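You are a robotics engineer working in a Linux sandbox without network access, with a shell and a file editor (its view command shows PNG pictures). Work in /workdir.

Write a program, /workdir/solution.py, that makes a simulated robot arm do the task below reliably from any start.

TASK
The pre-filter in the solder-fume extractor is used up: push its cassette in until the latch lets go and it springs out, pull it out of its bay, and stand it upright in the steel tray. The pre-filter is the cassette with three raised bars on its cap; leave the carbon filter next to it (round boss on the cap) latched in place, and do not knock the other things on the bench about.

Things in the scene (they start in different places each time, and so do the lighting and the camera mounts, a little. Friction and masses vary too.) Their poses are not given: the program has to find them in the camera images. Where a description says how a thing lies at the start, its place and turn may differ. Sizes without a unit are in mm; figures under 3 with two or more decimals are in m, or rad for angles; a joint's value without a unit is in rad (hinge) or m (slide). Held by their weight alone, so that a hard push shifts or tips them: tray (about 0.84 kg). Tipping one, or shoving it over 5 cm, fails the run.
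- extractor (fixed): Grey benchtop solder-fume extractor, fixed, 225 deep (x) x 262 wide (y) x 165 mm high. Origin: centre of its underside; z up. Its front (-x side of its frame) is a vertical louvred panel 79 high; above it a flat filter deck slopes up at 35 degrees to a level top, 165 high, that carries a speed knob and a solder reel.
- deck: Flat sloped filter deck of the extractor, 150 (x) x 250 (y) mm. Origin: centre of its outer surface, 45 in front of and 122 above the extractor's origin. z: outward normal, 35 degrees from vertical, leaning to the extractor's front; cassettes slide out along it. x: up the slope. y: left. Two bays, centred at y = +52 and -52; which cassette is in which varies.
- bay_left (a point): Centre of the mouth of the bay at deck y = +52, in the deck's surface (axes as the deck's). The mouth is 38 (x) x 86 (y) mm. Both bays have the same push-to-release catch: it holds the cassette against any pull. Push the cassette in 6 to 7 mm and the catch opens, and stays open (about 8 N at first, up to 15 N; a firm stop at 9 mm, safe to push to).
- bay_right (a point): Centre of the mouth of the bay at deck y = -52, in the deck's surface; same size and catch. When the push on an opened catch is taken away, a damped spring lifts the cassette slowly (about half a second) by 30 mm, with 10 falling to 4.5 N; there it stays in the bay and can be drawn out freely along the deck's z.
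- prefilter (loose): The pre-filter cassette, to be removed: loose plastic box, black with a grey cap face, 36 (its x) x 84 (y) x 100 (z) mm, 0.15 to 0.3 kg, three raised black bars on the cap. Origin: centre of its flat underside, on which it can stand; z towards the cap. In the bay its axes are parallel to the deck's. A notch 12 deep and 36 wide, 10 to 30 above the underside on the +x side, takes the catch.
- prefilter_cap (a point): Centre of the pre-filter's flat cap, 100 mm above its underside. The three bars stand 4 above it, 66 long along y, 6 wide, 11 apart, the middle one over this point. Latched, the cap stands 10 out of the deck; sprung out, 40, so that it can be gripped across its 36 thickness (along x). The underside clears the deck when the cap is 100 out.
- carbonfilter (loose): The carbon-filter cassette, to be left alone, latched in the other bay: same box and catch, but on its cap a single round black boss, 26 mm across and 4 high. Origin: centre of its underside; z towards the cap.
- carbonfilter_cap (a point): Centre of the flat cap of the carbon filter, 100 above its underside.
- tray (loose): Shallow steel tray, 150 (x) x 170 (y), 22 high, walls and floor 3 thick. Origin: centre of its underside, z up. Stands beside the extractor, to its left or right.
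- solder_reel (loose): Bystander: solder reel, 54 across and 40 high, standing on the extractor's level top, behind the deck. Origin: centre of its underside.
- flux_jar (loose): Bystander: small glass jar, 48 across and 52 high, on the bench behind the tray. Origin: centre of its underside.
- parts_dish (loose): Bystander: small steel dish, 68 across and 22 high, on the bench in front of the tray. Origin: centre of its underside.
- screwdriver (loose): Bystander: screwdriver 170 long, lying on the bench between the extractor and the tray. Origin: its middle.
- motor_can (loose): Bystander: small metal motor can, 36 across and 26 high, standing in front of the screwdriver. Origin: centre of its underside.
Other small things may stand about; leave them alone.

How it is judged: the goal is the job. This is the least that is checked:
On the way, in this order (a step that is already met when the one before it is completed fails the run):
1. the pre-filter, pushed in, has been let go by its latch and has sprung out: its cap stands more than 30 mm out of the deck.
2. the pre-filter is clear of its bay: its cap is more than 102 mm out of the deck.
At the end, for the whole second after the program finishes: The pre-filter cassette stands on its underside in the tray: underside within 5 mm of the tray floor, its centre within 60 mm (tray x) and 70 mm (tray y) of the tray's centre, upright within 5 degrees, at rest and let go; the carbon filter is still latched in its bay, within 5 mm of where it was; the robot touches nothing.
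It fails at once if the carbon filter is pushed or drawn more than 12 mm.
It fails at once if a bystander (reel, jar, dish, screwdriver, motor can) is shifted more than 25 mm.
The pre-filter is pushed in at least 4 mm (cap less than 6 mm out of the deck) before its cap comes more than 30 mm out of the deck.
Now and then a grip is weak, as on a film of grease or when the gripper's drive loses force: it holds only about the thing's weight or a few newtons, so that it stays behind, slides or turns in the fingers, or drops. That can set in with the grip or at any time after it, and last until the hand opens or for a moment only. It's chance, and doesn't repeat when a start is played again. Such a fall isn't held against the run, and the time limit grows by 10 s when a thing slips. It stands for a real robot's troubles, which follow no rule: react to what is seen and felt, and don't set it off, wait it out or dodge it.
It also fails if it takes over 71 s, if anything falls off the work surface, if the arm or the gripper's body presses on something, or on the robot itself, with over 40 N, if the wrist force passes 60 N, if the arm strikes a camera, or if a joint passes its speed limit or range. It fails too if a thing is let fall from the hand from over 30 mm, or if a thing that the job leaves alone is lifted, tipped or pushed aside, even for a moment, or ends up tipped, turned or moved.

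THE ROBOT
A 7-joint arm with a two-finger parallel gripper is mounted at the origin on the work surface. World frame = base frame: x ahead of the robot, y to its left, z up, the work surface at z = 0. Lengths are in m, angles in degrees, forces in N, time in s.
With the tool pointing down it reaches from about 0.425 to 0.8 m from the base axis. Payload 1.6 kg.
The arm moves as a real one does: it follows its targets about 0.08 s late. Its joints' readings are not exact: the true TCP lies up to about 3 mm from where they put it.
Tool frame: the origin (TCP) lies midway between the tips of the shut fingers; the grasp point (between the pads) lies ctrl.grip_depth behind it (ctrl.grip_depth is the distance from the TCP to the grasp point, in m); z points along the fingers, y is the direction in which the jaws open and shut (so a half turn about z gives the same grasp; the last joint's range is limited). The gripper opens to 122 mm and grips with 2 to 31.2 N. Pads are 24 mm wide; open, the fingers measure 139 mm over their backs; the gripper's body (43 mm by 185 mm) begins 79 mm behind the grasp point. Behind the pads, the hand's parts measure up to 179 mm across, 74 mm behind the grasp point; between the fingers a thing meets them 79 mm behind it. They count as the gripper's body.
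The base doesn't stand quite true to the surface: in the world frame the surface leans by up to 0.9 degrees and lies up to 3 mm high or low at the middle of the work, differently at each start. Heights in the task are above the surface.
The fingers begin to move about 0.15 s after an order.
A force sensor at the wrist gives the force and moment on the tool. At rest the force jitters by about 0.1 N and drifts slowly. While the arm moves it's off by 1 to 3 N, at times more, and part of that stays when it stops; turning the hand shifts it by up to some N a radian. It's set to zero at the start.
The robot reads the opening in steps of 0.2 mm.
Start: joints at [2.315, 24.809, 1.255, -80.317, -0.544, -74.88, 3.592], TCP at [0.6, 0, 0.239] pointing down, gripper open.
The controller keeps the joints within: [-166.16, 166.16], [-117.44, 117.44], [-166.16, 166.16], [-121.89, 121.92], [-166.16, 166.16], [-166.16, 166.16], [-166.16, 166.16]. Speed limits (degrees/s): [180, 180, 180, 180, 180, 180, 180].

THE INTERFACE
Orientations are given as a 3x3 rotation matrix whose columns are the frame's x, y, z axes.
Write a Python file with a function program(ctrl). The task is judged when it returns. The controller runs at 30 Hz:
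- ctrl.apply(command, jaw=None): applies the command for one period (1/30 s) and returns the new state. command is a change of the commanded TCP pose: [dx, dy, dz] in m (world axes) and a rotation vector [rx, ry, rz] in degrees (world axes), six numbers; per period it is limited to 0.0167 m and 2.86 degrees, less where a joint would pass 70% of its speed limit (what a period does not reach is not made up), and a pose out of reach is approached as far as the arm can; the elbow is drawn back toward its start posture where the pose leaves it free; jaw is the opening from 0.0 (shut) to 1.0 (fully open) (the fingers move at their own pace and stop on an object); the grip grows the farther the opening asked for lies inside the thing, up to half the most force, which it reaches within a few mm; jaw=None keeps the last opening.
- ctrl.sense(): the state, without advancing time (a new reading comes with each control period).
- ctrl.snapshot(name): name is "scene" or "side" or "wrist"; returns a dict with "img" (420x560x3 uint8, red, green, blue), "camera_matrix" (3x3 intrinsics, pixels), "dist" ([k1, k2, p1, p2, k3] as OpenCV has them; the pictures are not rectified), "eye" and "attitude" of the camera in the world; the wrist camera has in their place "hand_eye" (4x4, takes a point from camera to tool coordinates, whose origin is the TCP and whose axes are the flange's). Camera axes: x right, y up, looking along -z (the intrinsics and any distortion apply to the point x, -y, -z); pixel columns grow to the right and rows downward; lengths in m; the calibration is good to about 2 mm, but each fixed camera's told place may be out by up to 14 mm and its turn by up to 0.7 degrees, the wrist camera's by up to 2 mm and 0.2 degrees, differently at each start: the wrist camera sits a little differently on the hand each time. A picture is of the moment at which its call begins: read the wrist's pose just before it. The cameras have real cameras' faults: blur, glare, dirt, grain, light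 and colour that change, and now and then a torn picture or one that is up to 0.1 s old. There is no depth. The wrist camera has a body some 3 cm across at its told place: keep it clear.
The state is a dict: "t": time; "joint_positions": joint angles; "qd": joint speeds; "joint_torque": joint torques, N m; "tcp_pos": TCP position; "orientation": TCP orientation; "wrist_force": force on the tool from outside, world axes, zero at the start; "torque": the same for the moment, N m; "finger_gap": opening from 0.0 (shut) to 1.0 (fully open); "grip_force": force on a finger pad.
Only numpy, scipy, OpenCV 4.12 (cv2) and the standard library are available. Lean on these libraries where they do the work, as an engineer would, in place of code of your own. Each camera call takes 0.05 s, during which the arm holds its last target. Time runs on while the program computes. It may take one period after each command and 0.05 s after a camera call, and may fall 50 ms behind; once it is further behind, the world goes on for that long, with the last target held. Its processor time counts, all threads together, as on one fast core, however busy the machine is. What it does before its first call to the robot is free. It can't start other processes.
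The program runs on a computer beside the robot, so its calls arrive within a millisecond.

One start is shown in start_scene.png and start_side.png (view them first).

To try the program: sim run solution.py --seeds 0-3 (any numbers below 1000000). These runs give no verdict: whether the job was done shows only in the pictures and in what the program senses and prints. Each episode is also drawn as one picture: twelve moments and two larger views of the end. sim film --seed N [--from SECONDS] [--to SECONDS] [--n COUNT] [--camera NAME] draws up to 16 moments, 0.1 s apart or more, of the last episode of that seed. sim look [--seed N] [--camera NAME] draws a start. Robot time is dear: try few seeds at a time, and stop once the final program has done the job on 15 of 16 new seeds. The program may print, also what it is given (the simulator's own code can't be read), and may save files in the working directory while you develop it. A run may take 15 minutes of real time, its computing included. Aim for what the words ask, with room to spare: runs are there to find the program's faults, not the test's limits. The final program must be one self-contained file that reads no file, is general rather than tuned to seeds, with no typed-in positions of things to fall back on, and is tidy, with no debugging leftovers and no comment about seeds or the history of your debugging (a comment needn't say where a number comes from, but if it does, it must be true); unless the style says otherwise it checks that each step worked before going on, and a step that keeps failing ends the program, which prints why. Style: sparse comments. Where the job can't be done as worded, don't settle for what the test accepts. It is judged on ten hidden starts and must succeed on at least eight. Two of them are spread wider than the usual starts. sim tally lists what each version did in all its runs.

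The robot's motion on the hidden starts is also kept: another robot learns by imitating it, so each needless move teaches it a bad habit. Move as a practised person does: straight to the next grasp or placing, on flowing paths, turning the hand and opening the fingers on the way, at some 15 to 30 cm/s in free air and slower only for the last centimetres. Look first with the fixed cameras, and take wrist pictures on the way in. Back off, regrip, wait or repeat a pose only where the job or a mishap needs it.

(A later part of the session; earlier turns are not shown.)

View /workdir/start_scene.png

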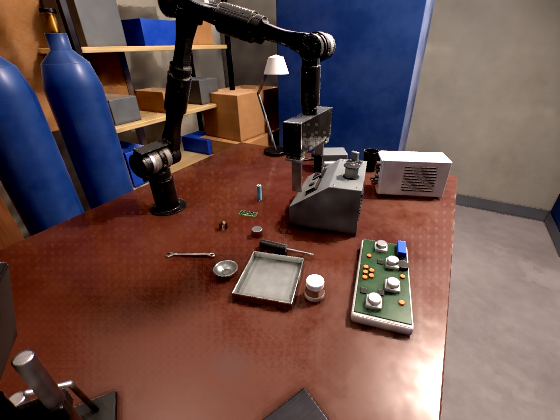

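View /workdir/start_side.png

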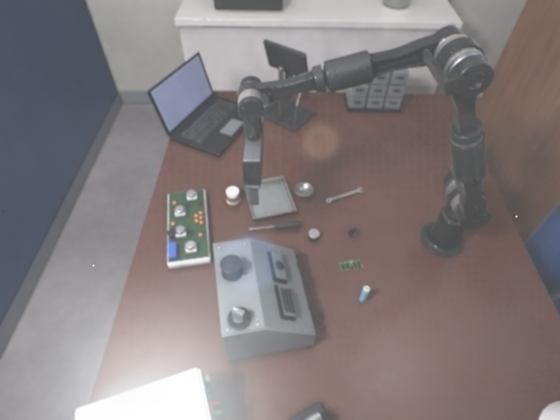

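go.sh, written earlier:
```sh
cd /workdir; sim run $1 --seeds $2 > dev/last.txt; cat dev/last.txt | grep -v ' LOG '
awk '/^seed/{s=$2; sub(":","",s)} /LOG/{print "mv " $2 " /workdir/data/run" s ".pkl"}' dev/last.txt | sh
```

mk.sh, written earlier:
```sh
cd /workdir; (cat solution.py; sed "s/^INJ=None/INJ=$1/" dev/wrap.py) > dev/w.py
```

```bash
cd /workdir && wc -l solution.py && sed -n 1,480p solution.py
```

```bash
cd /workdir && sed -n 480,1000p solution.py
```

```bash
cd /workdir && cat dev/ed.py dev/mk.sh dev/go.sh; ls dev; cat dev/wrap* 2>/dev/null
```

```text
979 solution.py
"""Release the fume extractor's pre-filter, draw it out and stand it in the tray."""
from collections import deque, namedtuple
from itertools import product

import cv2
import numpy as np
from scipy import ndimage
from scipy.interpolate import BPoly
from scipy.spatial.transform import Rotation

cv2.setNumThreads(1)

X, Y, Z = np.eye(3)
DT = 1 / 30
CAMERAS = ("scene", "side", "wrist")


class Failure(Exception):
    pass


class Pose(namedtuple("Pose", "R p")):
    def __matmul__(self, other):
        return Pose(self.R @ other.R, self.R @ other.p + self.p)

    def inv(self):
        return Pose(self.R.T, -self.R.T @ self.p)

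    def carry(self, points):
        return np.asarray(points) @ self.R.T + self.p

    def shifted(self, offset):
        return Pose(self.R, self.p + offset)


def turn(axis, angle=1.0):
    return Rotation.from_rotvec(axis * angle).as_matrix()


def rotvec(R):
    return Rotation.from_matrix(R).as_rotvec()


def angle(Ra, Rb):
    return np.linalg.norm(rotvec(Ra @ Rb.T))


def grid(xs, ys, zs):
    return np.stack(np.meshgrid(xs, ys, zs, indexing="ij"), -1).reshape(-1, 3)


def steps(low, high, step):
    return np.arange(low, high + step / 2, step)


# ---------------------------------------------------------------- geometry

DECK = Pose(turn(Y, np.radians(-35)), np.array([-0.045, 0, 0.122]))
PROFILE = [(-0.111, 0), (-0.111, 0.077), (0.016, 0.165), (0.114, 0.165), (0.114, 0)]
BAYS = (0.052, -0.052)
LATCHED, SPRUNG, BAR = 0.010, 0.040, 0.004
POISED, BOTTOMED = 0.021, 0.005
HALF = np.array([0.018, 0.042, 0.050])
CAP = HALF[2]
TRAY_FLOOR = 0.003
CLUTTER = 0.055

LINKS = np.array([[0, 0, 0.204], [0, 0.0647, 0], [0, 0, 0.4919], [0, -0.063, 0],
                  [0, 0, 0.4052], [0, -0.0347, 0], [0, 0, 0.3057]])
AXES = np.array([Z, Y, Z, -Y, Z, -Y, Z])
STOPS = np.radians([165, 116.5, 165, 121.3, 165, 165, 165])
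EASY_RANGE = np.radians([160, 112, 160, 119, 160, 150, 158])
HOME = Pose(np.diag([1.0, -1, -1]), np.array([0.6, 0, 0.239]))
FULL_GAP, PLAY = 0.122, 0.024


def hand_boxes(gap):
    """Body, finger carriages and fingers, as ranges along the tool's axes."""
    boxes = [((-0.023, 0.023), (-0.095, 0.095), (-0.135, -0.1))]
    for s in (1, -1):
        boxes.append(((-0.017, 0.017), (s * gap / 2, s * (gap / 2 + 0.035)), (-0.11, -0.083)))
        boxes.append(((-0.013, 0.013), (s * gap / 2, s * (gap / 2 + 0.010)), (-0.09, 0)))
    return boxes


def hand_points(gap):
    camera = ((0.067, 0.097), (-0.029, 0.001), (-0.165, -0.135))
    wrist = ((-0.045, 0.045), (-0.045, 0.045), (-0.34, -0.17))
    return np.vstack([grid(*(np.linspace(a, b, 2 + int(abs(b - a) / 0.03)) for a, b in box))
                      for box in hand_boxes(gap) + [camera, wrist]])


# An edge model has one row per sample: point, tangent, the normals of the two
# faces that meet there, and the direction to the brighter side (zero if unknown).
def segment(a, b, step, normals, bright=0 * Z):
    length = np.linalg.norm(b - a)
    count = max(1, round(length / step))
    return np.array([[a + (b - a) * (i + 0.5) / count, (b - a) / length, *normals, bright]
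                     for i in range(count)])


def outline(centre, u, v, step, outside=0):
    """A rectangle with half sides u and v, facing along their cross product."""
    normal = np.sign(np.cross(u, v))
    return np.vstack([segment(centre + out - along, centre + out + along, step, (normal, normal),
                              outside * np.sign(out))
                      for out, along in ((u, v), (-u, v), (v, u), (-v, u))])


def moved(model, pose):
    model = model @ pose.R.T
    model[:, 0] += pose.p
    return model


def deck_model(step):
    caps = [outline(y * Y + LATCHED * Z, HALF * X, HALF * Y, step, -1) for y in BAYS]
    bezels = [outline(y * Y + 0.001 * Z, 0.024 * X, 0.048 * Y, step, 1) for y in BAYS]
    return np.vstack(caps + bezels)


def extractor_model(step):
    corners = [x * X + z * Z for x, z in PROFILE]
    sides = list(zip(corners, corners[1:] + corners[:1]))
    normals = [np.cross(b - a, Y) / np.linalg.norm(b - a) for a, b in sides]
    parts = [moved(deck_model(0.75 * step), DECK)]
    for i, (a, b) in enumerate(sides):
        parts.append(segment(a - 0.131 * Y, a + 0.131 * Y, step, (normals[i - 1], normals[i])))
        parts += [segment(a + 0.131 * s, b + 0.131 * s, step, (normals[i], s)) for s in (Y, -Y)]
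    return np.vstack(parts)


def tray_model(step):
    return outline(0.022 * Z, 0.074 * X, 0.084 * Y, step)


def box_model(centre, half, step):
    parts = []
    for along, u, v in ((X, Y, Z), (Y, Z, X), (Z, X, Y)):
        for a, b in product((u, -u), (v, -v)):
            middle = centre + half * (a + b)
            parts.append(segment(middle - half * along, middle + half * along, step, (a, b)))
    return np.vstack(parts)


def panel_model(height, step):
    """The bright pleated panels on the cassette's wide faces."""
    return np.vstack([outline(HALF * s * X + height * Z, 0.037 * s * Y, 0.021 * Z, step, -1) for s in (1, -1)])


# The cassette's frame is at its middle.
BARS = outline((CAP + 0.002) * Z, 0.014 * X, 0.0335 * Y, 0.004, 1)
RIM = np.vstack([segment(HALF * (Z + s * Y - X), HALF * (Z + s * Y + X), 0.004, (s * Y, s * Y), Z) for s in (1, -1)])
BAR_ENDS = BARS[BARS[:, 1, 0] != 0]
CAP_ENDS = np.vstack([RIM, BAR_ENDS])
BOSS = np.array([[0.013 * out + (CAP + 0.002) * Z, np.cross(Z, out), Z, Z, out]
                 for out in turn(Z, np.radians(steps(0, 345, 15))[:, None]) @ X])
PANELS = panel_model(0.0035, 0.004)
CASSETTE = np.vstack([box_model(0 * Z, HALF, 0.004), PANELS, BARS])
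ROUGH_CASSETTE = np.vstack([box_model(0 * Z, HALF, 0.022), panel_model(0, 0.018)])
CASSETTE_POINTS = grid(*(np.linspace(-h, h, 3) for h in HALF))
DECK_EDGES = deck_model(0.004)
EXTRACTOR_EDGES = [extractor_model(step) for step in (0.05, 0.025, 0.012)]
TRAY_EDGES = [tray_model(step) for step in (0.04, 0.016, 0.008)]


# ------------------------------------------------------------------ vision

class View:
    def __init__(self, shot, state):
        K, img = np.array(shot["camera_matrix"], float), shot["img"]
        self.tool = Pose(state["orientation"], state["tcp_pos"])
        self.fixed = "eye" in shot
        if self.fixed:
            attitude, self.eye = np.array(shot["attitude"]), np.array(shot["eye"])
            img = cv2.undistort(img, K, np.array(shot["dist"]))
        else:
            mount = np.array(shot["hand_eye"])
            attitude, self.eye = self.tool @ Pose(mount[:3, :3], mount[:3, 3])
        self.M = K @ np.diag([1.0, -1, -1]) @ attitude.T

        self.free = np.ones(img.shape[:2], np.float32)
        for box in hand_boxes(state["finger_gap"] * FULL_GAP):
            corners = self.project(self.tool.carry(grid(*box)))
            cv2.fillConvexPoly(self.free, cv2.convexHull(corners.astype(np.int32)), 0)
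        self.free = cv2.erode(self.free, np.ones((5, 5)))

        colour = cv2.log(cv2.GaussianBlur(img.astype(np.float32), (0, 0), 0.9) + 25)
        mean = np.full((1, 3), 1 / 3)
        self.grey, self.red = cv2.transform(colour, mean), colour[..., 0] - colour[..., 1]
        detail = np.abs(self.grey - cv2.blur(self.grey, (9, 9)))
        self.relief = (4 * cv2.blur(detail, (61, 61))).clip(0.05, 0.2)
        colour = cv2.transform(colour, 2 * np.eye(3) - mean)
        gx, gy = (cv2.Sobel(colour, -1, *d, scale=1 / 8) for d in ((1, 0), (0, 1)))
        self.tensor = cv2.merge([cv2.transform(a * b, mean) * self.free
                                 for a, b in ((gx, gx), (gy, gy), (gx, gy))])

    def project(self, points):
        h = (points - self.eye) @ self.M.T
        return h[..., :2] / h[..., 2:]

    def edge_field(self):
        """Smoothed edge directions, as double-angle vectors."""
        xx, yy, xy = cv2.split(self.tensor)
        energy = xx + yy
        energy += 4 * np.median(energy[::4, ::4]) + 0.015 ** 2
        field = cv2.merge([(yy - xx) / energy, -2 * xy / energy])
        return cv2.GaussianBlur(field, (0, 0), 2.0 if self.fixed else 3.5)

    def lay(self, model, R, places):
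        """Pixels, image tangents and visibility of a model's samples at each of many places."""
        rays, M = (places - self.eye).astype(np.float32), self.M.T.astype(np.float32)
        point, tangent, n1, n2, _ = (model @ R.T).astype(np.float32).transpose(1, 0, 2)
        origin, hp, ht = rays @ M, point @ M, tangent @ M
        w = 1 / np.maximum(origin[:, 2:] + hp[:, 2], 0.01)
        u, v = (origin[:, :1] + hp[:, 0]) * w, (origin[:, 1:2] + hp[:, 1]) * w
        du, dv = ht[:, 0] - u * ht[:, 2], ht[:, 1] - v * ht[:, 2]
        length = np.sqrt(du * du + dv * dv) + 1e-6
        facing = (rays @ n1.T < -(point * n1).sum(1)) | (rays @ n2.T < -(point * n2).sum(1))
        return u, v, du / length, dv / length, facing


def lookup(image, u, v):
    return cv2.remap(image, np.float32(u), np.float32(v), cv2.INTER_LINEAR)


def alignment(view, field, model, R, places):
    u, v, du, dv, facing = view.lay(model, R, places)
    f = cv2.remap(field, u, v, cv2.INTER_NEAREST)
    return ((f[..., 0] * (du * du - dv * dv) + f[..., 1] * 2 * du * dv) * facing).mean(1)


def contrast(view, model, R, places, reach=2.0):
    """How well the model's bright and dark sides show, from -1 to 1, at each place."""
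    model = model[model[:, 4].any(1)]
    u, v, du, dv, facing = view.lay(model, R, places)
    reach = np.float32(reach * (np.cross(model[:, 4], model[:, 1]) * model[:, 2]).sum(1))
    step = lookup(view.grey, u - dv * reach, v + du * reach) - lookup(view.grey, u + dv * reach, v - du * reach)
    seen = facing * lookup(view.free, u, v)
    return (np.tanh(step / lookup(view.relief, u, v).clip(0.05)) * seen).sum(1) / (seen.sum(1) + 0.08 * len(model))


def refine(views, model, pose, sigma, reaches, shifts=0.0):
    """Fit a pose to the edges. Each view may be shifted within its calibration error.

    sigma is the prior spread of the shift and the turn along the model's own axes.
    Returns the pose, the views' shifts and the edge support in each view.
    """
    x = np.r_[np.zeros(6), np.broadcast_to(shifts, (len(views), 3)).ravel()]
    prior = np.r_[sigma, np.repeat([0.008 if v.fixed else 0.0005 for v in views], 3)] ** -2.0
    for reach in reaches:
        now = pose @ Pose(turn(x[3:6]), x[:3])
        edges = model @ now.R.T
        H, g, support = np.diag(prior), -x * prior, np.zeros(len(views))
        for i, view in enumerate(views):
            own = slice(6 + 3 * i, 9 + 3 * i)
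            rays = edges[:, 0] + now.p + x[own] - view.eye
            h = rays @ view.M.T
            uv = h[:, :2] / h[:, 2:]
            seen = (np.einsum("ni,nki->nk", rays, edges[:, 2:4]) < 0).any(1)
            seen &= lookup(view.free, *uv.T[:, None])[0] > 0.5
            if not seen.any():
                continue
            e, uv = edges[seen], uv[seen]
            jac = (view.M[:2] - uv[:, :, None] * view.M[2]) / h[seen, 2, None, None]
            normal = np.einsum("nij,nj->ni", jac, e[:, 1])[:, ::-1] * [1, -1]
            normal /= np.linalg.norm(normal, axis=1, keepdims=True)
            rate = np.einsum("ni,nij->nj", normal, jac)

            r = reach * (1 if view.fixed else 1.5)
            offsets = steps(-np.ceil(2 * r), np.ceil(2 * r), 0.5)
            line = uv.T[:, :, None] + normal.T[:, :, None] * offsets
            a, b = normal.T
            across = np.c_[a * a - 2 * b * b, b * b - 2 * a * a, 6 * a * b]
            edge = np.sqrt(np.einsum("nkc,nc->nk", lookup(view.tensor, *line), across).clip(0))
            peak = (edge >= np.roll(edge, 1, 1)) & (edge >= np.roll(edge, -1, 1))
            peak &= np.gradient(lookup(view.grey, *line), axis=1) * (rate * e[:, 4]).sum(1)[:, None] >= 0
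            peak[:, [0, -1]] = False
            merit = peak * edge / (edge + 0.04) * np.exp(-0.5 * (offsets / r) ** 2)
            miss = offsets[merit.argmax(1)]
            weight = merit.max(1) ** 2 / (1 + (2 * miss / r) ** 2)

            A = np.zeros((len(e), len(x)))
            A[:, :3], A[:, 3:6], A[:, own] = rate @ pose.R, np.cross(e[:, 0], rate) @ pose.R, rate
            H += A.T @ (A * weight[:, None]) / 4
            g += A.T @ (weight * miss) / 4
            support[i] = weight.mean()
        x += np.linalg.solve(H, g)
    return pose @ Pose(turn(x[3:6]), x[:3]), x[6:].reshape(-1, 3), support


def mottling(views, pose):
    """How much the colour varies over a patch that would be the tray's floor."""
    patch = pose.carry(grid(steps(-0.06, 0.06, 0.01), steps(-0.07, 0.07, 0.01), [0.01]))
    return np.median([lookup(view.red, *view.project(patch).T[:, None]).std() for view in views])


def sweep(views, fields, model, xs, ys, yaws):
    """Edge alignment by yaw, x and y: for each view, and in all, allowing for the fixed cameras' errors."""
    places, slack = grid(xs, ys, [0.0]), 1 + 2 * round(0.013 / (xs[1] - xs[0]))
    scores = [np.reshape([alignment(view, field, model, turn(Z, yaw), places) for yaw in yaws], (-1, len(xs), len(ys)))
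              for view, field in zip(views, fields)]
    total = sum(ndimage.maximum_filter(score, (1, slack, slack)) if view.fixed else score
                for view, score in zip(views, scores))
    return [score.reshape(len(yaws), -1) for score in scores], total.reshape(len(yaws), -1), places


def find_on_bench(views, fields, models, yaws, away_from=None):
    """The best few fits of a thing that stands on the bench."""
    rough, medium, fine = models
    _, total, places = sweep(views, fields, rough, steps(0.36, 0.78, 0.012), steps(-0.48, 0.48, 0.012), yaws)
    if away_from is not None:
        total *= np.linalg.norm(places - away_from, axis=1) > 0.2
    fits, near = [], steps(-0.024, 0.024, 0.003)
    for _ in range(3):
        i, j = np.unravel_index(total.argmax(), total.shape)
        total[:, np.linalg.norm(places - places[j], axis=1) < 0.03] = 0
        turns = yaws[i] + np.radians(steps(-4, 4, 2))
        scores, local, spots = sweep(views, fields, medium, places[j, 0] + near, places[j, 1] + near, turns)
        i, j = np.unravel_index(local.argmax(), local.shape)
        shifts = [(spots[score[i].argmax()] - spots[j]) * view.fixed for view, score in zip(views, scores)]
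        fits.append(refine(views, fine, Pose(turn(Z, turns[i]), spots[j]),
                           [0.02, 0.02, 0.003, 0.008, 0.008, 0.1], [4, 3, 3, 2, 2, 1.5], shifts))
    return fits


def bars_vote(view, deck):
    """Positive if the left cap looks like the bars and the right one like the boss."""
    def bars_over_boss(y):
        places = deck.carry(grid(steps(-0.002, 0.002, 0.002), y + steps(-0.002, 0.002, 0.002), [LATCHED - CAP]))
        return contrast(view, BAR_ENDS, deck.R, places).max() - contrast(view, BOSS, deck.R, places).max()

    ray = view.eye - deck.p
    return (bars_over_boss(BAYS[0]) - bars_over_boss(BAYS[1])) * max(0, deck.R[:, 2] @ ray / np.linalg.norm(ray))


def fit_deck(view, deck):
    """Fit the caps and their bezels: first across the bays, then along them and in height."""
    ends = DECK_EDGES[:, 1, 0] != 0
    for edges, shifts in ((DECK_EDGES[~ends], grid(steps(-0.018, 0.018, 0.001), [0.0], steps(-0.008, 0.008, 0.004))),
                          (DECK_EDGES[ends], grid([0.0], steps(-0.03, 0.03, 0.001), [0.0]))):
        places = deck.carry(shifts)
        deck = Pose(deck.R, places[contrast(view, edges, deck.R, places, 3).argmax()])
    fit, _, _ = refine([view], DECK_EDGES, deck, [0.005, 0.005, 0.005, 0.004, 0.004, 0.02], [4, 3, 3, 2, 1.5])
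    return fit, min(contrast(view, edges, fit.R, fit.p[None])[0] for edges in (DECK_EDGES[ends], DECK_EDGES[~ends]))


def cap_scores(view, cassette):
    """How well the cap shows near its expected place, and farther down the cassette's axis."""
    shifts = grid([0.0], steps(-0.003, 0.003, 0.001), steps(-0.034, 0.006, 0.002))
    scores = contrast(view, CAP_ENDS, cassette.R, cassette.carry(shifts))
    print("cap", shifts[scores.argmax()], scores[shifts[:, 2] > -0.009].max(), scores[shifts[:, 2] < -0.017].max())  #D
    return scores[shifts[:, 2] > -0.009].max(), scores[shifts[:, 2] < -0.017].max()


def off_bench(views, points):
    """Per view and point: 1 if the point shows against something not of the bench's colour, or is not seen."""
    bench = grid(steps(0.25, 0.75, 0.03), steps(-0.4, 0.4, 0.03), [0.0])
    rows = []
    for view in views:
        at_bench, at_points = (view.project(p).T[:, None] for p in (bench, points))
        usual = np.percentile(lookup(view.red, *at_bench)[lookup(view.free, *at_bench) > 0.5], 65)
        rows.append(1 - (lookup(view.red * view.free, *at_points)[0] / usual * 2 - 0.5).clip(0, 1))
    return np.array(rows)


def fit_cassette(views, guess, reaches):
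    """The best fit near a guess, with the cap at either end, and a score for it."""
    sigma = [0.01, 0.01, 0.01, 0.15, 0.15, 0.15]
    guess = refine(views, CASSETTE, guess, sigma, reaches)[0]
    fits = []
    for R, shift in product((np.eye(3), turn(X, np.pi)), (-0.003, 0.003)):
        pose, shifts, support = refine(views, CASSETTE, guess @ Pose(R, shift * Z), sigma, [2, 1.5, 1, 1])
        score = 0
        for view, offset, edges in zip(views, shifts, support):
            place = (pose.p + offset)[None]
            panels, bars = (contrast(view, model, pose.R, place)[0] for model in (PANELS, BARS))
            score += (0.5 if view.fixed else 1) * (2 * edges + 0.5 * panels + 0.5 * bars)
        fits.append((score, pose))
    print("fits", np.array([f[0] for f in fits]), np.array([f[1].R[:, 2] @ guess.R[:, 2] for f in fits]).round())  #D
    return max(fits, key=lambda fit: fit[0])


def change(view, earlier, points):
    """From 0 to 1, how much a fixed camera's picture has changed around each point."""
    difference = cv2.merge([view.grey - earlier.grey, view.red - earlier.red])
    difference -= np.median(difference[::4, ::4], axis=(0, 1))
    size = cv2.GaussianBlur(np.abs(cv2.blur(difference, (3, 3))).sum(2), (0, 0), 4)
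    return np.tanh(lookup(size, *view.project(points).T[:, None])[0] / 0.3)


def find_cassette(views, first_views, places):
    """Search the places on the bench for the cassette resting on any of its faces."""
    points = places + 0.025 * Z
    novelty = sum(change(view, first, points) for view, first in zip(views, first_views) if view.fixed)
    likely = np.argsort(-novelty - off_bench(views, points).sum(0))[:1500]
    places, novelty = places[likely], novelty[likely]
    fields, guesses = [view.edge_field() for view in views], []
    for rest, yaw in product((turn(Y, -np.pi / 2), turn(X, np.pi / 2), np.eye(3)), np.radians(steps(0, 168, 12))):
        R, centres = turn(Z, yaw) @ rest, places + (HALF @ np.abs(rest[2]) + 0.003) * Z
        score = novelty + sum(3 * alignment(view, field, ROUGH_CASSETTE, R, centres) + contrast(view, ROUGH_CASSETTE, R, centres, 3.5).clip(0)
                    for view, field in zip(views, fields))
        guesses.append((score.max(), Pose(R, centres[score.argmax()])))
    guesses.sort(key=lambda guess: -guess[0])
    print("guesses", [(round(float(g[0]), 2), g[1].p.round(3).tolist()) for g in guesses[:6]])  #D
    return max((fit_cassette(views, pose, [5, 4, 4, 3, 3, 2]) for _, pose in guesses[:5]), key=lambda fit: fit[0])


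# ------------------------------------------------------------------ motion

def posture(q, pose):
    """The joint angles that the arm comes to on its way from q to a tool pose."""
    for _ in range(30):
        frame, at, axes, origins = np.eye(3), np.zeros(3), [], []
        for link, axis, joint in zip(LINKS, AXES, turn(AXES, q[:, None])):
            at = at + frame @ link
            axes.append(frame @ axis)
            origins.append(at)
            frame = frame @ joint
        error = np.r_[pose.p - at, 0.3 * rotvec(pose.R @ (frame * [-1, -1, 1]).T)]
        size = np.linalg.norm(error)
        if size < 0.002:
            return q
        J = np.vstack([np.cross(axes, at - np.array(origins)).T, 0.3 * np.transpose(axes)])
        q = q + J.T @ np.linalg.solve(J @ J.T + 1e-4 * np.eye(6), error * min(1, 0.06 / size))
    return np.full(7, np.pi)


def strain(q, poses):
    """How far a run of poses takes a joint past its easy range or the wrist towards straight."""
    worst = 0.0
    for pose in poses:
        q = posture(q, pose)
        worst = max(worst, (np.abs(q) - EASY_RANGE).max(), np.radians(12) + q[5])
    return worst, q


class Stroke:
    """A smooth change of pose. Strokes that overlap in time add up to one flowing path."""

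    def __init__(self, start, end, via=(), speed=0.28, begin=0.0):
        controls = np.array([start.p, *via, end.p]) - start.p
        self.path = BPoly(controls[:, None], [0, 1])(np.linspace(0, 1, 60))
        length = np.r_[0, np.cumsum(np.linalg.norm(np.diff(self.path, axis=0), axis=1) + 1e-9)]
        self.share, self.spin = length / length[-1], rotvec(end.R @ start.R.T)
        self.cruise = max(length[-1] / speed, np.linalg.norm(self.spin) / np.radians(70), 0.15)
        self.ramp = min(self.cruise, 0.4)
        self.begin, self.end = begin, begin + self.cruise + self.ramp

    def progress(self, t):
        def ramped(t):
            u = np.clip(t / self.ramp, 0, 1)
            return self.ramp * (u ** 3 - u ** 4 / 2) + max(t - self.ramp, 0)
        return (ramped(t - self.begin) - ramped(t - self.begin - self.cruise)) / self.cruise

    def apply(self, pose, share):
        return Pose(turn(self.spin, share) @ pose.R, pose.p + [np.interp(share, self.share, c) for c in self.path.T])


class Arm:
    def __init__(self, ctrl):
        self.ctrl, self.state = ctrl, ctrl.sense()
        self.base = self.goal = self.sent = HOME
        self.strokes, self.clock, self.jaw = [], 0.0, None
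        self.forces, self.trail, self.doubt_until = deque([self.force], 4), deque([], 4), 0.0

    @property
    def pose(self):
        return Pose(self.state["orientation"], self.state["tcp_pos"])

    @property
    def joints(self):
        return np.radians(self.state["joint_positions"])

    @property
    def gap(self):
        return self.state["finger_gap"] * FULL_GAP

    @property
    def force(self):
```

```text
    def force(self):
        return self.state["wrist_force"]

    def tare(self):
        return np.mean(self.forces, axis=0)

    def open_to(self, gap):
        self.jaw = gap / FULL_GAP

    def go(self, pose, speed=0.28, via=()):
        self.strokes.append(Stroke(self.goal, pose, via, speed, self.clock))
        self.goal = pose

    def nudge(self, offset):
        self.base, self.goal = self.base.shifted(offset), self.goal.shifted(offset)

    def target(self):
        pose = self.base
        for stroke in self.strokes:
            pose = stroke.apply(pose, stroke.progress(self.clock))
        return pose

    def left(self):
        return max([s.end - self.clock for s in self.strokes], default=0)

    def step(self, pace=1.0):
        self.clock += pace * DT
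        target = self.target()
        if self.left() <= 0:
            self.base, self.strokes = target, []
        move, spin = target.p - self.sent.p, rotvec(target.R @ self.sent.R.T)
        share = 1 / max(1, np.linalg.norm(move) / 0.0165, np.linalg.norm(spin) / np.radians(2.8))
        self.state = self.ctrl.apply(share * np.r_[move, np.degrees(spin)], self.jaw)
        self.sent = Pose(turn(spin, share) @ self.sent.R, self.sent.p + share * move)
        self.forces.append(self.force)
        self.make_up(target)

    def make_up(self, target):
        """Near a joint's limit of speed or range the controller drops part of a command; win it back."""
        self.trail.append(target)
        if np.abs(self.state["qd"]).max() > 115 or (np.abs(self.joints) > STOPS).any():
            self.doubt_until = self.clock + 1.2
        if self.clock < self.doubt_until and np.linalg.norm(self.force) < 6:
            due = self.trail[0]
            self.sent = Pose(turn(rotvec(self.pose.R @ due.R.T), 0.08) @ self.sent.R,
                             self.sent.p + 0.08 * (self.pose.p - due.p))

    def run(self, until=0.0, watch=lambda: False):
        """Follow the strokes until so much time is left. False if the watch stops it first."""
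        while self.left() > until:
            self.step()
            if watch():
                return False
        return True

    def wait(self, seconds, until=lambda: False):
        for _ in range(round(seconds / DT)):
            if until():
                return True
            self.step()
        return until()

    def brake(self):
        for pace in (0.8, 0.6, 0.4, 0.2):
            self.step(pace)
        self.halt()

    def halt(self):
        self.base = self.goal = self.target()
        self.strokes = []

    def look(self, name="wrist"):
        """Take a picture, spreading the time it costs over the steps before and after."""
        if self.strokes:
            self.step(1.6)
            self.clock += 0.6 * DT
        state = self.ctrl.sense()
        return View(self.ctrl.snapshot(name), state)


# --------------------------------------------------------------------- job

class Job:
    def __init__(self, ctrl):
        self.grip_depth = ctrl.grip_depth
        self.arm = Arm(ctrl)

    def run(self):
        self.survey()
        self.approach_bay()
        self.unlatch()
        held, up = self.draw_out(), Z
        for _ in range(5):
            cassette = self.deliver(held, up) if held else None
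            if held and not cassette and self.back_in_bay():
                held, up = self.draw_out(), Z
                continue
            cassette = cassette or self.search()
            if self.stands_in_tray(cassette):
                return
            held, up = self.pick_up(cassette)
        raise Failure("the pre-filter keeps falling or will not stand in the tray")

    def survey(self):
        for _ in range(3):
            views = [self.arm.look(name) for name in CAMERAS]
            fields = [view.edge_field() for view in views]
            fits = find_on_bench(views, fields, EXTRACTOR_EDGES, np.radians(steps(-45, 45, 5)))
            extractor, shifts, support = max(fits, key=lambda fit: fit[2].sum())
            fits = find_on_bench(views, fields, TRAY_EDGES, np.radians(steps(-90, 84, 6)), extractor.p)
            score, self.tray = max(((edges.sum() - 4 * mottling(views, pose), pose) for pose, _, edges in fits),
                                   key=lambda fit: fit[0])
            print("survey", support.sum(), score, extractor.p, np.degrees(rotvec(extractor.R)[2]), self.tray.p)  #D
            if support.sum() > 0.45 and score > 0.55:
                break
        else:
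            raise Failure("the extractor and the tray could not be found in the pictures")
        self.deck = extractor @ DECK
        for view, shift in zip(views, shifts):
            view.eye = view.eye - shift
        self.vote = sum(bars_vote(view, self.deck) for view in views)
        self.first_views = views

    def clearance(self, points, headroom=0.0):
        """Least distance, roughly, to the extractor, the tray's walls or a layer of clutter on the bench."""
        x, y, z = (DECK @ self.deck.inv()).carry(points).T
        out = (points - self.deck.p) @ self.deck.R[:, 2]
        housing = np.max([np.abs(y) - 0.131, np.abs(x) - 0.114, z - 0.165, out - 0.002], axis=0)
        fittings = np.max([np.abs(y) - 0.12, np.abs(x - 0.065) - 0.04, z - 0.215], axis=0)
        dx, dy, dz = (self.bay(-self.vote).inv().carry(points)).T
        carbon = np.max([np.abs(dx) - HALF[0], np.abs(dy) - HALF[1], np.abs(dz) - LATCHED - BAR], axis=0)
        x, y, z = self.tray.inv().carry(points).T
        outside = np.maximum(np.abs(x) - 0.0735, np.abs(y) - 0.0835)
        walls = np.maximum(np.abs(outside) - 0.002, z - 0.022)
        clutter = np.maximum(-outside, z - headroom)
        return np.min([housing, fittings, carbon, walls, clutter, z])

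    def hand_room(self, tool, gap):
        """Clearance of the fingers, and of the rest of the hand, which must also stay above the clutter."""
        points = hand_points(gap)
        return self.clearance(tool.carry(points)), self.clearance(tool.carry(points[points[:, 2] < -0.08]), CLUTTER)

    def crowding(self, points):
        """The share of the points that lie low and, by the first pictures, in some other thing."""
        return (off_bench(self.first_views, points).min(0) * (points[:, 2] < 0.06)).mean()

    def route(self, start, end, points, arrival):
        """Control points of the lowest arch that keeps the points, given in the tool frame, clear."""
        ends = min(self.clearance(pose.carry(points), CLUTTER) for pose in (start, end))
        options = []
        for lift in steps(0, 0.21, 0.03):
            aside = 0.4 * (end.p - start.p) * [1, 1, 0]
            via = [start.p + aside + lift * self.deck.R[:, 2], end.p + arrival + lift / 2 * Z]
            stroke = Stroke(start, end, via)
            poses = [stroke.apply(start, s) for s in steps(0.08, 0.92, 0.07)]
            room = self.clearance(np.vstack([pose.carry(points) for pose in poses]), CLUTTER)
            options.append((room, via))
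            if room > min(0.02, ends):
                break
        return max(options, key=lambda option: option[0])[1]

    def bay(self, vote=None):
        y = BAYS[0] if (self.vote if vote is None else vote) > 0 else BAYS[1]
        return self.deck.shifted(y * self.deck.R[:, 1])

    def in_bay(self, out):
        return self.bay().shifted((out - CAP) * self.deck.R[:, 2])

    def over_bay(self, height):
        """The tool pose with the lowest corner of the fingertips this far out of the deck."""
        return self.bay() @ Pose(self.hand, (height + 0.012 * abs(self.hand[2, 0])) * Z)

    def choose_hand(self):
        """Jaws across the cassette, leaning along the bay only as far as the elbow needs."""
        outward, options = np.sign(self.deck.p[1] - self.tray.p[1]), []
        for side, lean in product((outward, -outward), np.radians(steps(0, 35, 5))):
            self.hand = turn(X, -side * lean) @ np.c_[side * Y, side * X, -Z]
            worst, _ = strain(self.arm.joints, [self.over_bay(0.1), self.over_bay(0.005)])
            options.append((worst, self.hand))
            if worst == 0:
                break
        self.hand = min(options, key=lambda option: option[0])[1]

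    def approach_bay(self):
        arm, normal = self.arm, self.deck.R[:, 2]
        self.choose_hand()
        self.travel(self.over_bay(0.09), FULL_GAP, 0.03 * normal)
        arm.run(0.35)
        arm.open_to(0)
        arm.go(self.over_bay(POISED), 0.11)
        arm.run(0.65)
        first_choice = self.vote > 0
        for _ in range(4):
            view = arm.look()
            deck, score = fit_deck(view, self.deck)
            print("deck", (self.deck.inv() @ deck).p, np.degrees(angle(deck.R, self.deck.R)), score, self.vote, bars_vote(view, deck))  #D
            if score > 0.25:
                self.vote += 2 * bars_vote(view, deck)
                # A late picture puts the deck too low, so err high; the push finds the true height.
                self.deck = deck.shifted(normal * max(0, (self.deck.p - deck.p) @ normal - 0.003))
                if abs(self.vote) > 0.8:
                    break
            arm.run(max(0, arm.left() - 0.15))
        else:
            raise Failure("the wrist camera cannot make out the bays and their caps")
        if (self.vote > 0) != first_choice:
            self.choose_hand()
            arm.go(self.over_bay(POISED), 0.2, [self.over_bay(0.07).p])
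        else:
            arm.go(self.over_bay(POISED), 0.05)
        arm.run(0.12)

    def unlatch(self):
        arm, normal, zero = self.arm, self.deck.R[:, 2], self.arm.tare()

        def push():
            return (arm.force - zero) @ normal

        def height():
            return (arm.pose.p - self.over_bay(0).p) @ normal

        def back_off():
            arm.go(self.over_bay(SPRUNG + 0.012), 0.18)
            arm.run(0.38)
            arm.open_to(0.06)
            arm.run()

        for firm in (17, 21, 25):
            touched = None
            for _ in range(90):
                if touched is None and push() > 4.5:
                    touched = height()
                if touched is not None and touched - height() > 0.007 and push() > firm:
                    self.deck = self.deck.shifted(normal * np.clip(height() - BOTTOMED, -0.006, 0.012))
                    break
                if push() > firm + 10 or height() < -0.004:
                    break
                arm.nudge(-normal * DT * 0.045 * np.clip(1.25 - push() / 20, 0.4, 1))
                arm.step()
            print("push", touched, height(), push(), self.bay().inv().carry(arm.pose.p))  #D
            back_off()
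            if self.sprung_out():
                return
            arm.open_to(0)
            arm.wait(1, lambda: arm.gap < 0.004)
            arm.go(self.over_bay(POISED), 0.05)
            if not arm.run(watch=lambda: push() > 3.5 and height() > 0.028):
                arm.halt()
                back_off()
                arm.wait(1, lambda: arm.gap > 0.046)
                return
        raise Failure("the latch does not let the pre-filter go")

    def sprung_out(self):
        self.arm.wait(1, lambda: self.arm.gap > 0.046)
        for _ in range(3):
            out, sunk = cap_scores(self.arm.look(), self.in_bay(SPRUNG))
            if out > max(0.2, sunk):
                return True
            self.arm.wait(0.25)
        return False

    def back_in_bay(self):
        """After a fall close above the bay, whether the cassette has slid back in."""
        if np.linalg.norm(self.bay().inv().carry(self.arm.pose.p)[:2]) > 0.06:
            return False
        self.arm.open_to(0.06)
        self.arm.go(self.over_bay(0.11), 0.15)
        self.arm.run()
        return self.sprung_out()

    def close_on(self, width):
        """Finish the approach while the fingers shut. True if they hold something of this width."""
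        arm = self.arm
        arm.open_to(0)
        arm.run()
        arm.wait(1.2, lambda: arm.gap < width - 0.005 or (arm.gap < width + 0.004 and arm.state["grip_force"] > 4))
        arm.wait(DT)
        arm.nudge(0.7 * (arm.pose.p - arm.goal.p))
        return abs(arm.gap - width) < 0.004

    def draw_out(self):
        """Returns the cassette's pose in the hand, or None if it is in neither the hand nor the bay."""
        arm, normal = self.arm, self.deck.R[:, 2]
        grip = self.bay() @ Pose(self.hand, 0.021 * Z + self.grip_depth * self.hand[:, 2])

        def lost():
            sideways = self.deck.R.T @ (arm.force - zero) * [1, 1, 0]
            arm.nudge(self.deck.R @ (sideways - sideways.clip(-3, 3)) * 0.0001)
            return arm.gap < 0.03

        def weak():
            return lost() or arm.state["grip_force"] < 10

        for _ in range(5):
            arm.go(grip, 0.13)
            arm.run(0.15)
            zero = arm.tare()
            gripped = self.close_on(2 * HALF[0])
            if gripped:
                print("grip", arm.force - zero, self.bay().inv().carry(arm.pose.p))  #D
                held = Pose(grip.R, arm.pose.p).inv() @ self.in_bay(SPRUNG)
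                arm.go(arm.goal.shifted(0.1 * normal), 0.16)
                if arm.run(0.65, weak):
                    view = arm.look()
                    kept, slid = cap_scores(view, view.tool @ held)
                    if slid < max(0.3, kept + 0.12) and arm.run(0.22, weak):
                        return held
                print("The pre-filter slips in the fingers.")
                print("slip", (arm.pose.p - grip.p) @ normal, arm.gap, arm.state["grip_force"])  #D
                arm.brake()
                if arm.gap > 0.03:
                    arm.go(arm.goal.shifted(normal * ((grip.p - arm.goal.p) @ normal)), 0.08)
                    arm.run(watch=lambda: lost() or (arm.force - zero) @ normal > 8)
                    arm.brake()
            arm.open_to(0.06)
            if (not gripped and arm.gap < 0.033) or not self.sprung_out():
                return None
        raise Failure("the pre-filter keeps slipping from the fingers in its bay")

    def plan_placing(self, q, start, held, up):
        """The tool pose that sets the cassette in the tray, its axis `up` upright, with the least turning."""
        vertical, R = self.tray.R[:, 2], (start @ held).R
        R = Rotation.align_vectors([vertical], [R @ up])[0].as_matrix() @ R
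        centre = self.tray.carry((TRAY_FLOOR + HALF @ np.abs(up)) * Z)
        options = []
        for yaw in np.radians(steps(-165, 180, 15)):
            end = Pose(turn(vertical, yaw) @ R, centre) @ held.inv()
            fingers, body = self.hand_room(end, 2 * HALF @ np.abs(held.R[1]) + PLAY)
            if fingers > -0.002 and body > 0.008:
                options.append((angle(end.R, start.R) + 100 * max(0, 0.004 - fingers, 0.024 - body), end))
        best = (np.inf, None)
        for cost, end in sorted(options, key=lambda option: option[0]):
            if cost >= best[0]:
                break
            halfway = Stroke(start, end).apply(start, 0.5).shifted(0.08 * Z)
            best = min(best, (cost + 30 * strain(q, [halfway, end])[0], end), key=lambda option: option[0])
        return best

    def deliver(self, held, up):
        """Carry the cassette to the tray and set it down. Returns its pose, or None if that is in doubt."""
        arm = self.arm
        width = 2 * HALF @ np.abs(held.R[1])

        def lost():
            return arm.gap < width - 0.006

        def landed():
            return lost() or (arm.force - zero)[2] > 4.5

        cost, end = self.plan_placing(arm.joints, arm.goal, held, up)
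        if end is None:
            raise Failure("there is no room for the hand over the tray")
        above = end.shifted(0.035 * Z)
        points = np.vstack([hand_points(width), held.carry(CASSETTE_POINTS)])
        arm.go(above, via=self.route(arm.goal, above, points, 0.08 * Z))
        if arm.run(0.3, lost):
            arm.go(end.shifted(0.008 * Z), 0.075)
        if lost() or not arm.run(0.5, lost):
            print("The pre-filter fell from the fingers.")
            arm.brake()
            return None

        zero = arm.tare()
        if arm.run(0.15, lambda: lost() or (arm.force - zero)[2] > 7):
            zero = arm.tare()
            while not landed() and arm.pose.p[2] > end.p[2] - 0.012 and arm.goal.p[2] > end.p[2] - 0.02:
                arm.nudge(-Z * DT * 0.035)
                arm.step()
        arm.halt()
        print("down", cost, arm.pose.p - end.p, arm.force - zero)  #D
        placed = (end @ held).shifted((arm.pose.p - end.p) * [1, 1, 0.0])
        arm.open_to(width + PLAY)
        arm.wait(1, lambda: arm.gap > width + 0.008)
        arm.go(arm.goal.shifted(0.06 * Z), 0.2)
        arm.run()
        if up[2] < 1:
            return placed
        shifts = grid(steps(-0.012, 0.012, 0.002), steps(-0.012, 0.012, 0.002), steps(-0.008, 0.004, 0.003))
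        score = contrast(arm.look(), np.vstack([CAP_ENDS, BARS[::2]]), placed.R, placed.carry(shifts)).max()
        print("stands", score)  #D
        return placed if score > 0.25 else None

    def stands_in_tray(self, cassette):
        R, (x, y, z) = self.tray.inv() @ cassette
        return R[2, 2] > np.cos(np.radians(7)) and abs(x) < 0.055 and abs(y) < 0.065 and z < TRAY_FLOOR + CAP + 0.008

    def travel(self, pose, gap, arrival=0 * Z):
        self.arm.open_to(gap)
        self.arm.go(pose, via=self.route(self.arm.goal, pose, hand_points(gap), arrival))

    def search(self):
        """Look for the loose cassette from above where it was last held, then from farther along the bench."""
        arm = self.arm
        places = grid(steps(0.16, 0.86, 0.01), steps(-0.55, 0.55, 0.01), [0.0])
        x, y, _ = (DECK @ self.deck.inv()).carry(places).T
        places = places[((np.abs(x) > 0.125) | (np.abs(y) > 0.145)) & (np.linalg.norm(places, axis=1) > 0.2)]
        places[:, 2] = self.tray.p[2]
        fits = []
        for spot in (arm.goal.p, HOME.p, self.tray.p, self.deck.p - 0.15 * X):
            level = Rotation.align_vectors([-Z], [arm.goal.R[:, 2]])[0].as_matrix() @ arm.goal.R
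            self.travel(Pose(level, np.r_[max(spot[0], 0.42), spot[1], 0.26]), 0.11)
            arm.run()
            arm.wait(0.2)
            fits.append(find_cassette([self.look(name) for name in CAMERAS], self.first_views, places))
            print("search", fits[-1][0], fits[-1][1].p, fits[-1][1].R[2])  #D
            if fits[-1][0] > (1.0 if self.stands_in_tray(fits[-1][1]) else 1.4):
                return fits[-1][1]
        score, cassette = max(fits, key=lambda fit: fit[0])
        if score < 1.1:
            raise Failure("the fallen pre-filter cannot be found")
        return cassette

    def look(self, name):
        """A picture, with a fixed camera's place as corrected in the survey."""
        view = self.arm.look(name)
        if view.fixed:
            view.eye = self.first_views[CAMERAS.index(name)].eye
        return view

    def grasps(self, cassette):
        """Ways to take the loose cassette: cost, tool pose in its frame, and the axis to be set upright."""
        vertical = cassette.R[2]
        for jaw, swing, reach in product((X, -X, Y, -Y), np.radians(steps(0, 345, 15)), (0.045, 0.02)):
            back = turn(jaw, swing) @ Z
            if abs(jaw @ vertical) > 0.6 or back @ vertical < 0.45:
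                continue
            point = np.clip(reach * back, [-0.006, -0.022, -0.03], [0.006, 0.022, 0.03])
            grasp = Pose(np.c_[np.cross(back, jaw), jaw, -back], point - self.grip_depth * back)
            tool, gap = cassette @ grasp, 2 * HALF @ np.abs(jaw) + PLAY
            up = Z if back[2] > 0.45 else max((X, -X, Y, -Y), key=lambda axis: axis @ back)
            room = min(self.hand_room(tool, gap))
            if room > -0.001 and up @ back > 0.45:
                lean = np.arccos(back @ vertical) ** 2 + np.arccos(min(1, back @ up)) ** 2
                detour = 0.5 * angle(tool.R, self.arm.goal.R) + up ** 2 @ [7, 6, 0]
                risk = 300 * max(0, 0.005 - room) + 60 * self.crowding(tool.carry(hand_points(gap))) + 0.3 * (reach < 0.03)
                yield lean + detour + risk, grasp, up

    def plan_grasp(self, cassette):
        sunk = -self.tray.inv().carry(cassette.carry(CASSETTE_POINTS))[:, 2].min()
        cassette = cassette.shifted(max(0, sunk) * Z)
        best, start = (np.inf, None, None), self.arm.goal
        for cost, grasp, up in sorted(self.grasps(cassette), key=lambda option: option[0]):
            if cost >= best[0]:
                break
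            tool = cassette @ grasp
            halfway = Stroke(start, tool).apply(start, 0.5).shifted(0.05 * Z)
            worst, q = strain(self.arm.joints, [halfway, tool.shifted(-0.08 * tool.R[:, 2]), tool, tool.shifted(0.1 * Z)])
            if worst < 0.06:
                cost += 30 * worst + 0.3 * self.plan_placing(q, tool.shifted(0.1 * Z), grasp.inv(), up)[0]
                best = min(best, (cost, grasp, up), key=lambda option: option[0])
        if best[1] is None:
            raise Failure("the fallen pre-filter lies where the hand cannot take it")
        print("grasp", best[0], best[1].R[:, 1], -best[1].R[:, 2], best[1].p, best[2])  #D
        return best[1:]

    def pick_up(self, cassette):
        """Returns the cassette's pose in the hand (None if the grasp missed) and the axis to set upright."""
        arm = self.arm
        for _ in range(3):
            grasp, up = self.plan_grasp(cassette)
            width, tool = 2 * HALF @ np.abs(grasp.R[:, 1]), cassette @ grasp
            self.travel(tool.shifted(-0.075 * tool.R[:, 2]), width + PLAY, 0.04 * Z)
            arm.run()
            arm.wait(0.15)
            score, seen = fit_cassette([self.look(name) for name in CAMERAS], cassette, [6, 5, 4, 3, 2])
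            if (seen.R[:, 0] @ cassette.R[:, 0]) < 0:
                seen = seen @ Pose(turn(Z, np.pi), 0 * Z)
            print("near", score, seen.p - cassette.p, np.degrees(angle(seen.R, cassette.R)), seen.R[2])  #D
            if score < 0.7:
                return None, up
            agrees, cassette = angle(seen.R, cassette.R) < 0.3, seen
            if agrees:
                break
        else:
            return None, up

        tool = cassette @ grasp
        zero = arm.tare()
        arm.go(tool, 0.07, [tool.p - 0.06 * tool.R[:, 2]])
        if not arm.run(0.1, lambda: np.linalg.norm(arm.force - zero) > 6):
            arm.halt()
        print("reach", arm.pose.p - tool.p, arm.force - zero)  #D
        holds = np.linalg.norm(arm.goal.p - tool.p) < 0.012 and self.close_on(width)
        held = Pose(tool.R, arm.pose.p).inv() @ cassette
        if not holds:
            arm.open_to(width + PLAY)
            arm.wait(0.5)
        arm.go(arm.goal.shifted(0.1 * Z), 0.16)
        arm.run(0.3)
        return (held if holds else None), up


def program(ctrl):
    np.set_printoptions(precision=4, suppress=True, linewidth=150)  #D
    try:
        Job(ctrl).run()
        print("The pre-filter stands in the tray.")
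    except Failure as reason:
        print(f"Stopped: {reason}.")
```

```text
s=open('/workdir/solution.py').read()
def cut(a,b,new):
    global s
    i=s.index(a); j=s.index(b,i); s=s[:i]+new+s[j:]
def rep(a,b):
    global s
    assert s.count(a)==1,(s.count(a),a)
    s=s.replace(a,b)
def save(): open('/workdir/solution.py','w').write(s)
cd /workdir; (cat solution.py; sed "s/^INJ=None/INJ=$1/" dev/wrap.py) > dev/w.py
cd /workdir; sim run $1 --seeds $2 > dev/last.txt; cat dev/last.txt | grep -v ' LOG '
awk '/^seed/{s=$2; sub(":","",s)} /LOG/{print "mv " $2 " /workdir/data/run" s ".pkl"}' dev/last.txt | sh
arm.py
ed.py
getstarts.sh
go.sh
grab.py
kin.py
last.txt
last3.py
mk.sh
mont.py
mot.py
probe.py
replay.py
shots.py
t1.py
t10.py
t11.py
t12.py
t13.py
t2.py
t3.py
t4.py
t5.py
t6.py
t7.py
t8.py
t9.py
util.py
vis.py
w.py
wrap.py

_program=program
INJ=None
def program(ctrl):
    import pickle,time,os
    class W:
        grip_depth=ctrl.grip_depth
        def __init__(s): s.log=[]; s.shots=[]; s.n=0; s.t0=None
        def sense(s): return ctrl.sense()
        def apply(s,c,jaw=None):
            if INJ:
                if s.t0 is None and s.log and s.log[-1][0]['grip_force']>12 and s.log[-1][0]['finger_gap']>.25: s.t0=s.log[-1][0]['t']
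                if s.t0 is not None and 0<s.log[-1][0]['t']-s.t0-when<span and jaw==0: jaw=gap/122
            st=ctrl.apply(c,jaw); s.log.append((st,np.array(c),jaw)); return st
        def snapshot(s,n):
            st=ctrl.sense(); sh=ctrl.snapshot(n); s.shots.append((n,sh,st)); return sh
    w=W()
    if INJ:
        rng=np.random.default_rng(); when=rng.uniform(*INJ[:2]); gap=INJ[2]; span=INJ[3]; print('inject at %.2f'%when)
    try: _program(w)
    finally:
        fn='/workdir/data/tmp_%d_%d.pkl'%(time.time()*1000,os.getpid())
        pickle.dump((w.log,w.shots),open(fn,'wb')); print('LOG',fn)
        q=np.array([l[0]['joint_positions'] for l in w.log]); print('q4 min %.1f  q6 max %.1f  q7 absmax %.0f'%(q[:,3].min(),q[:,5].max(),abs(q[:,6]).max()))
```

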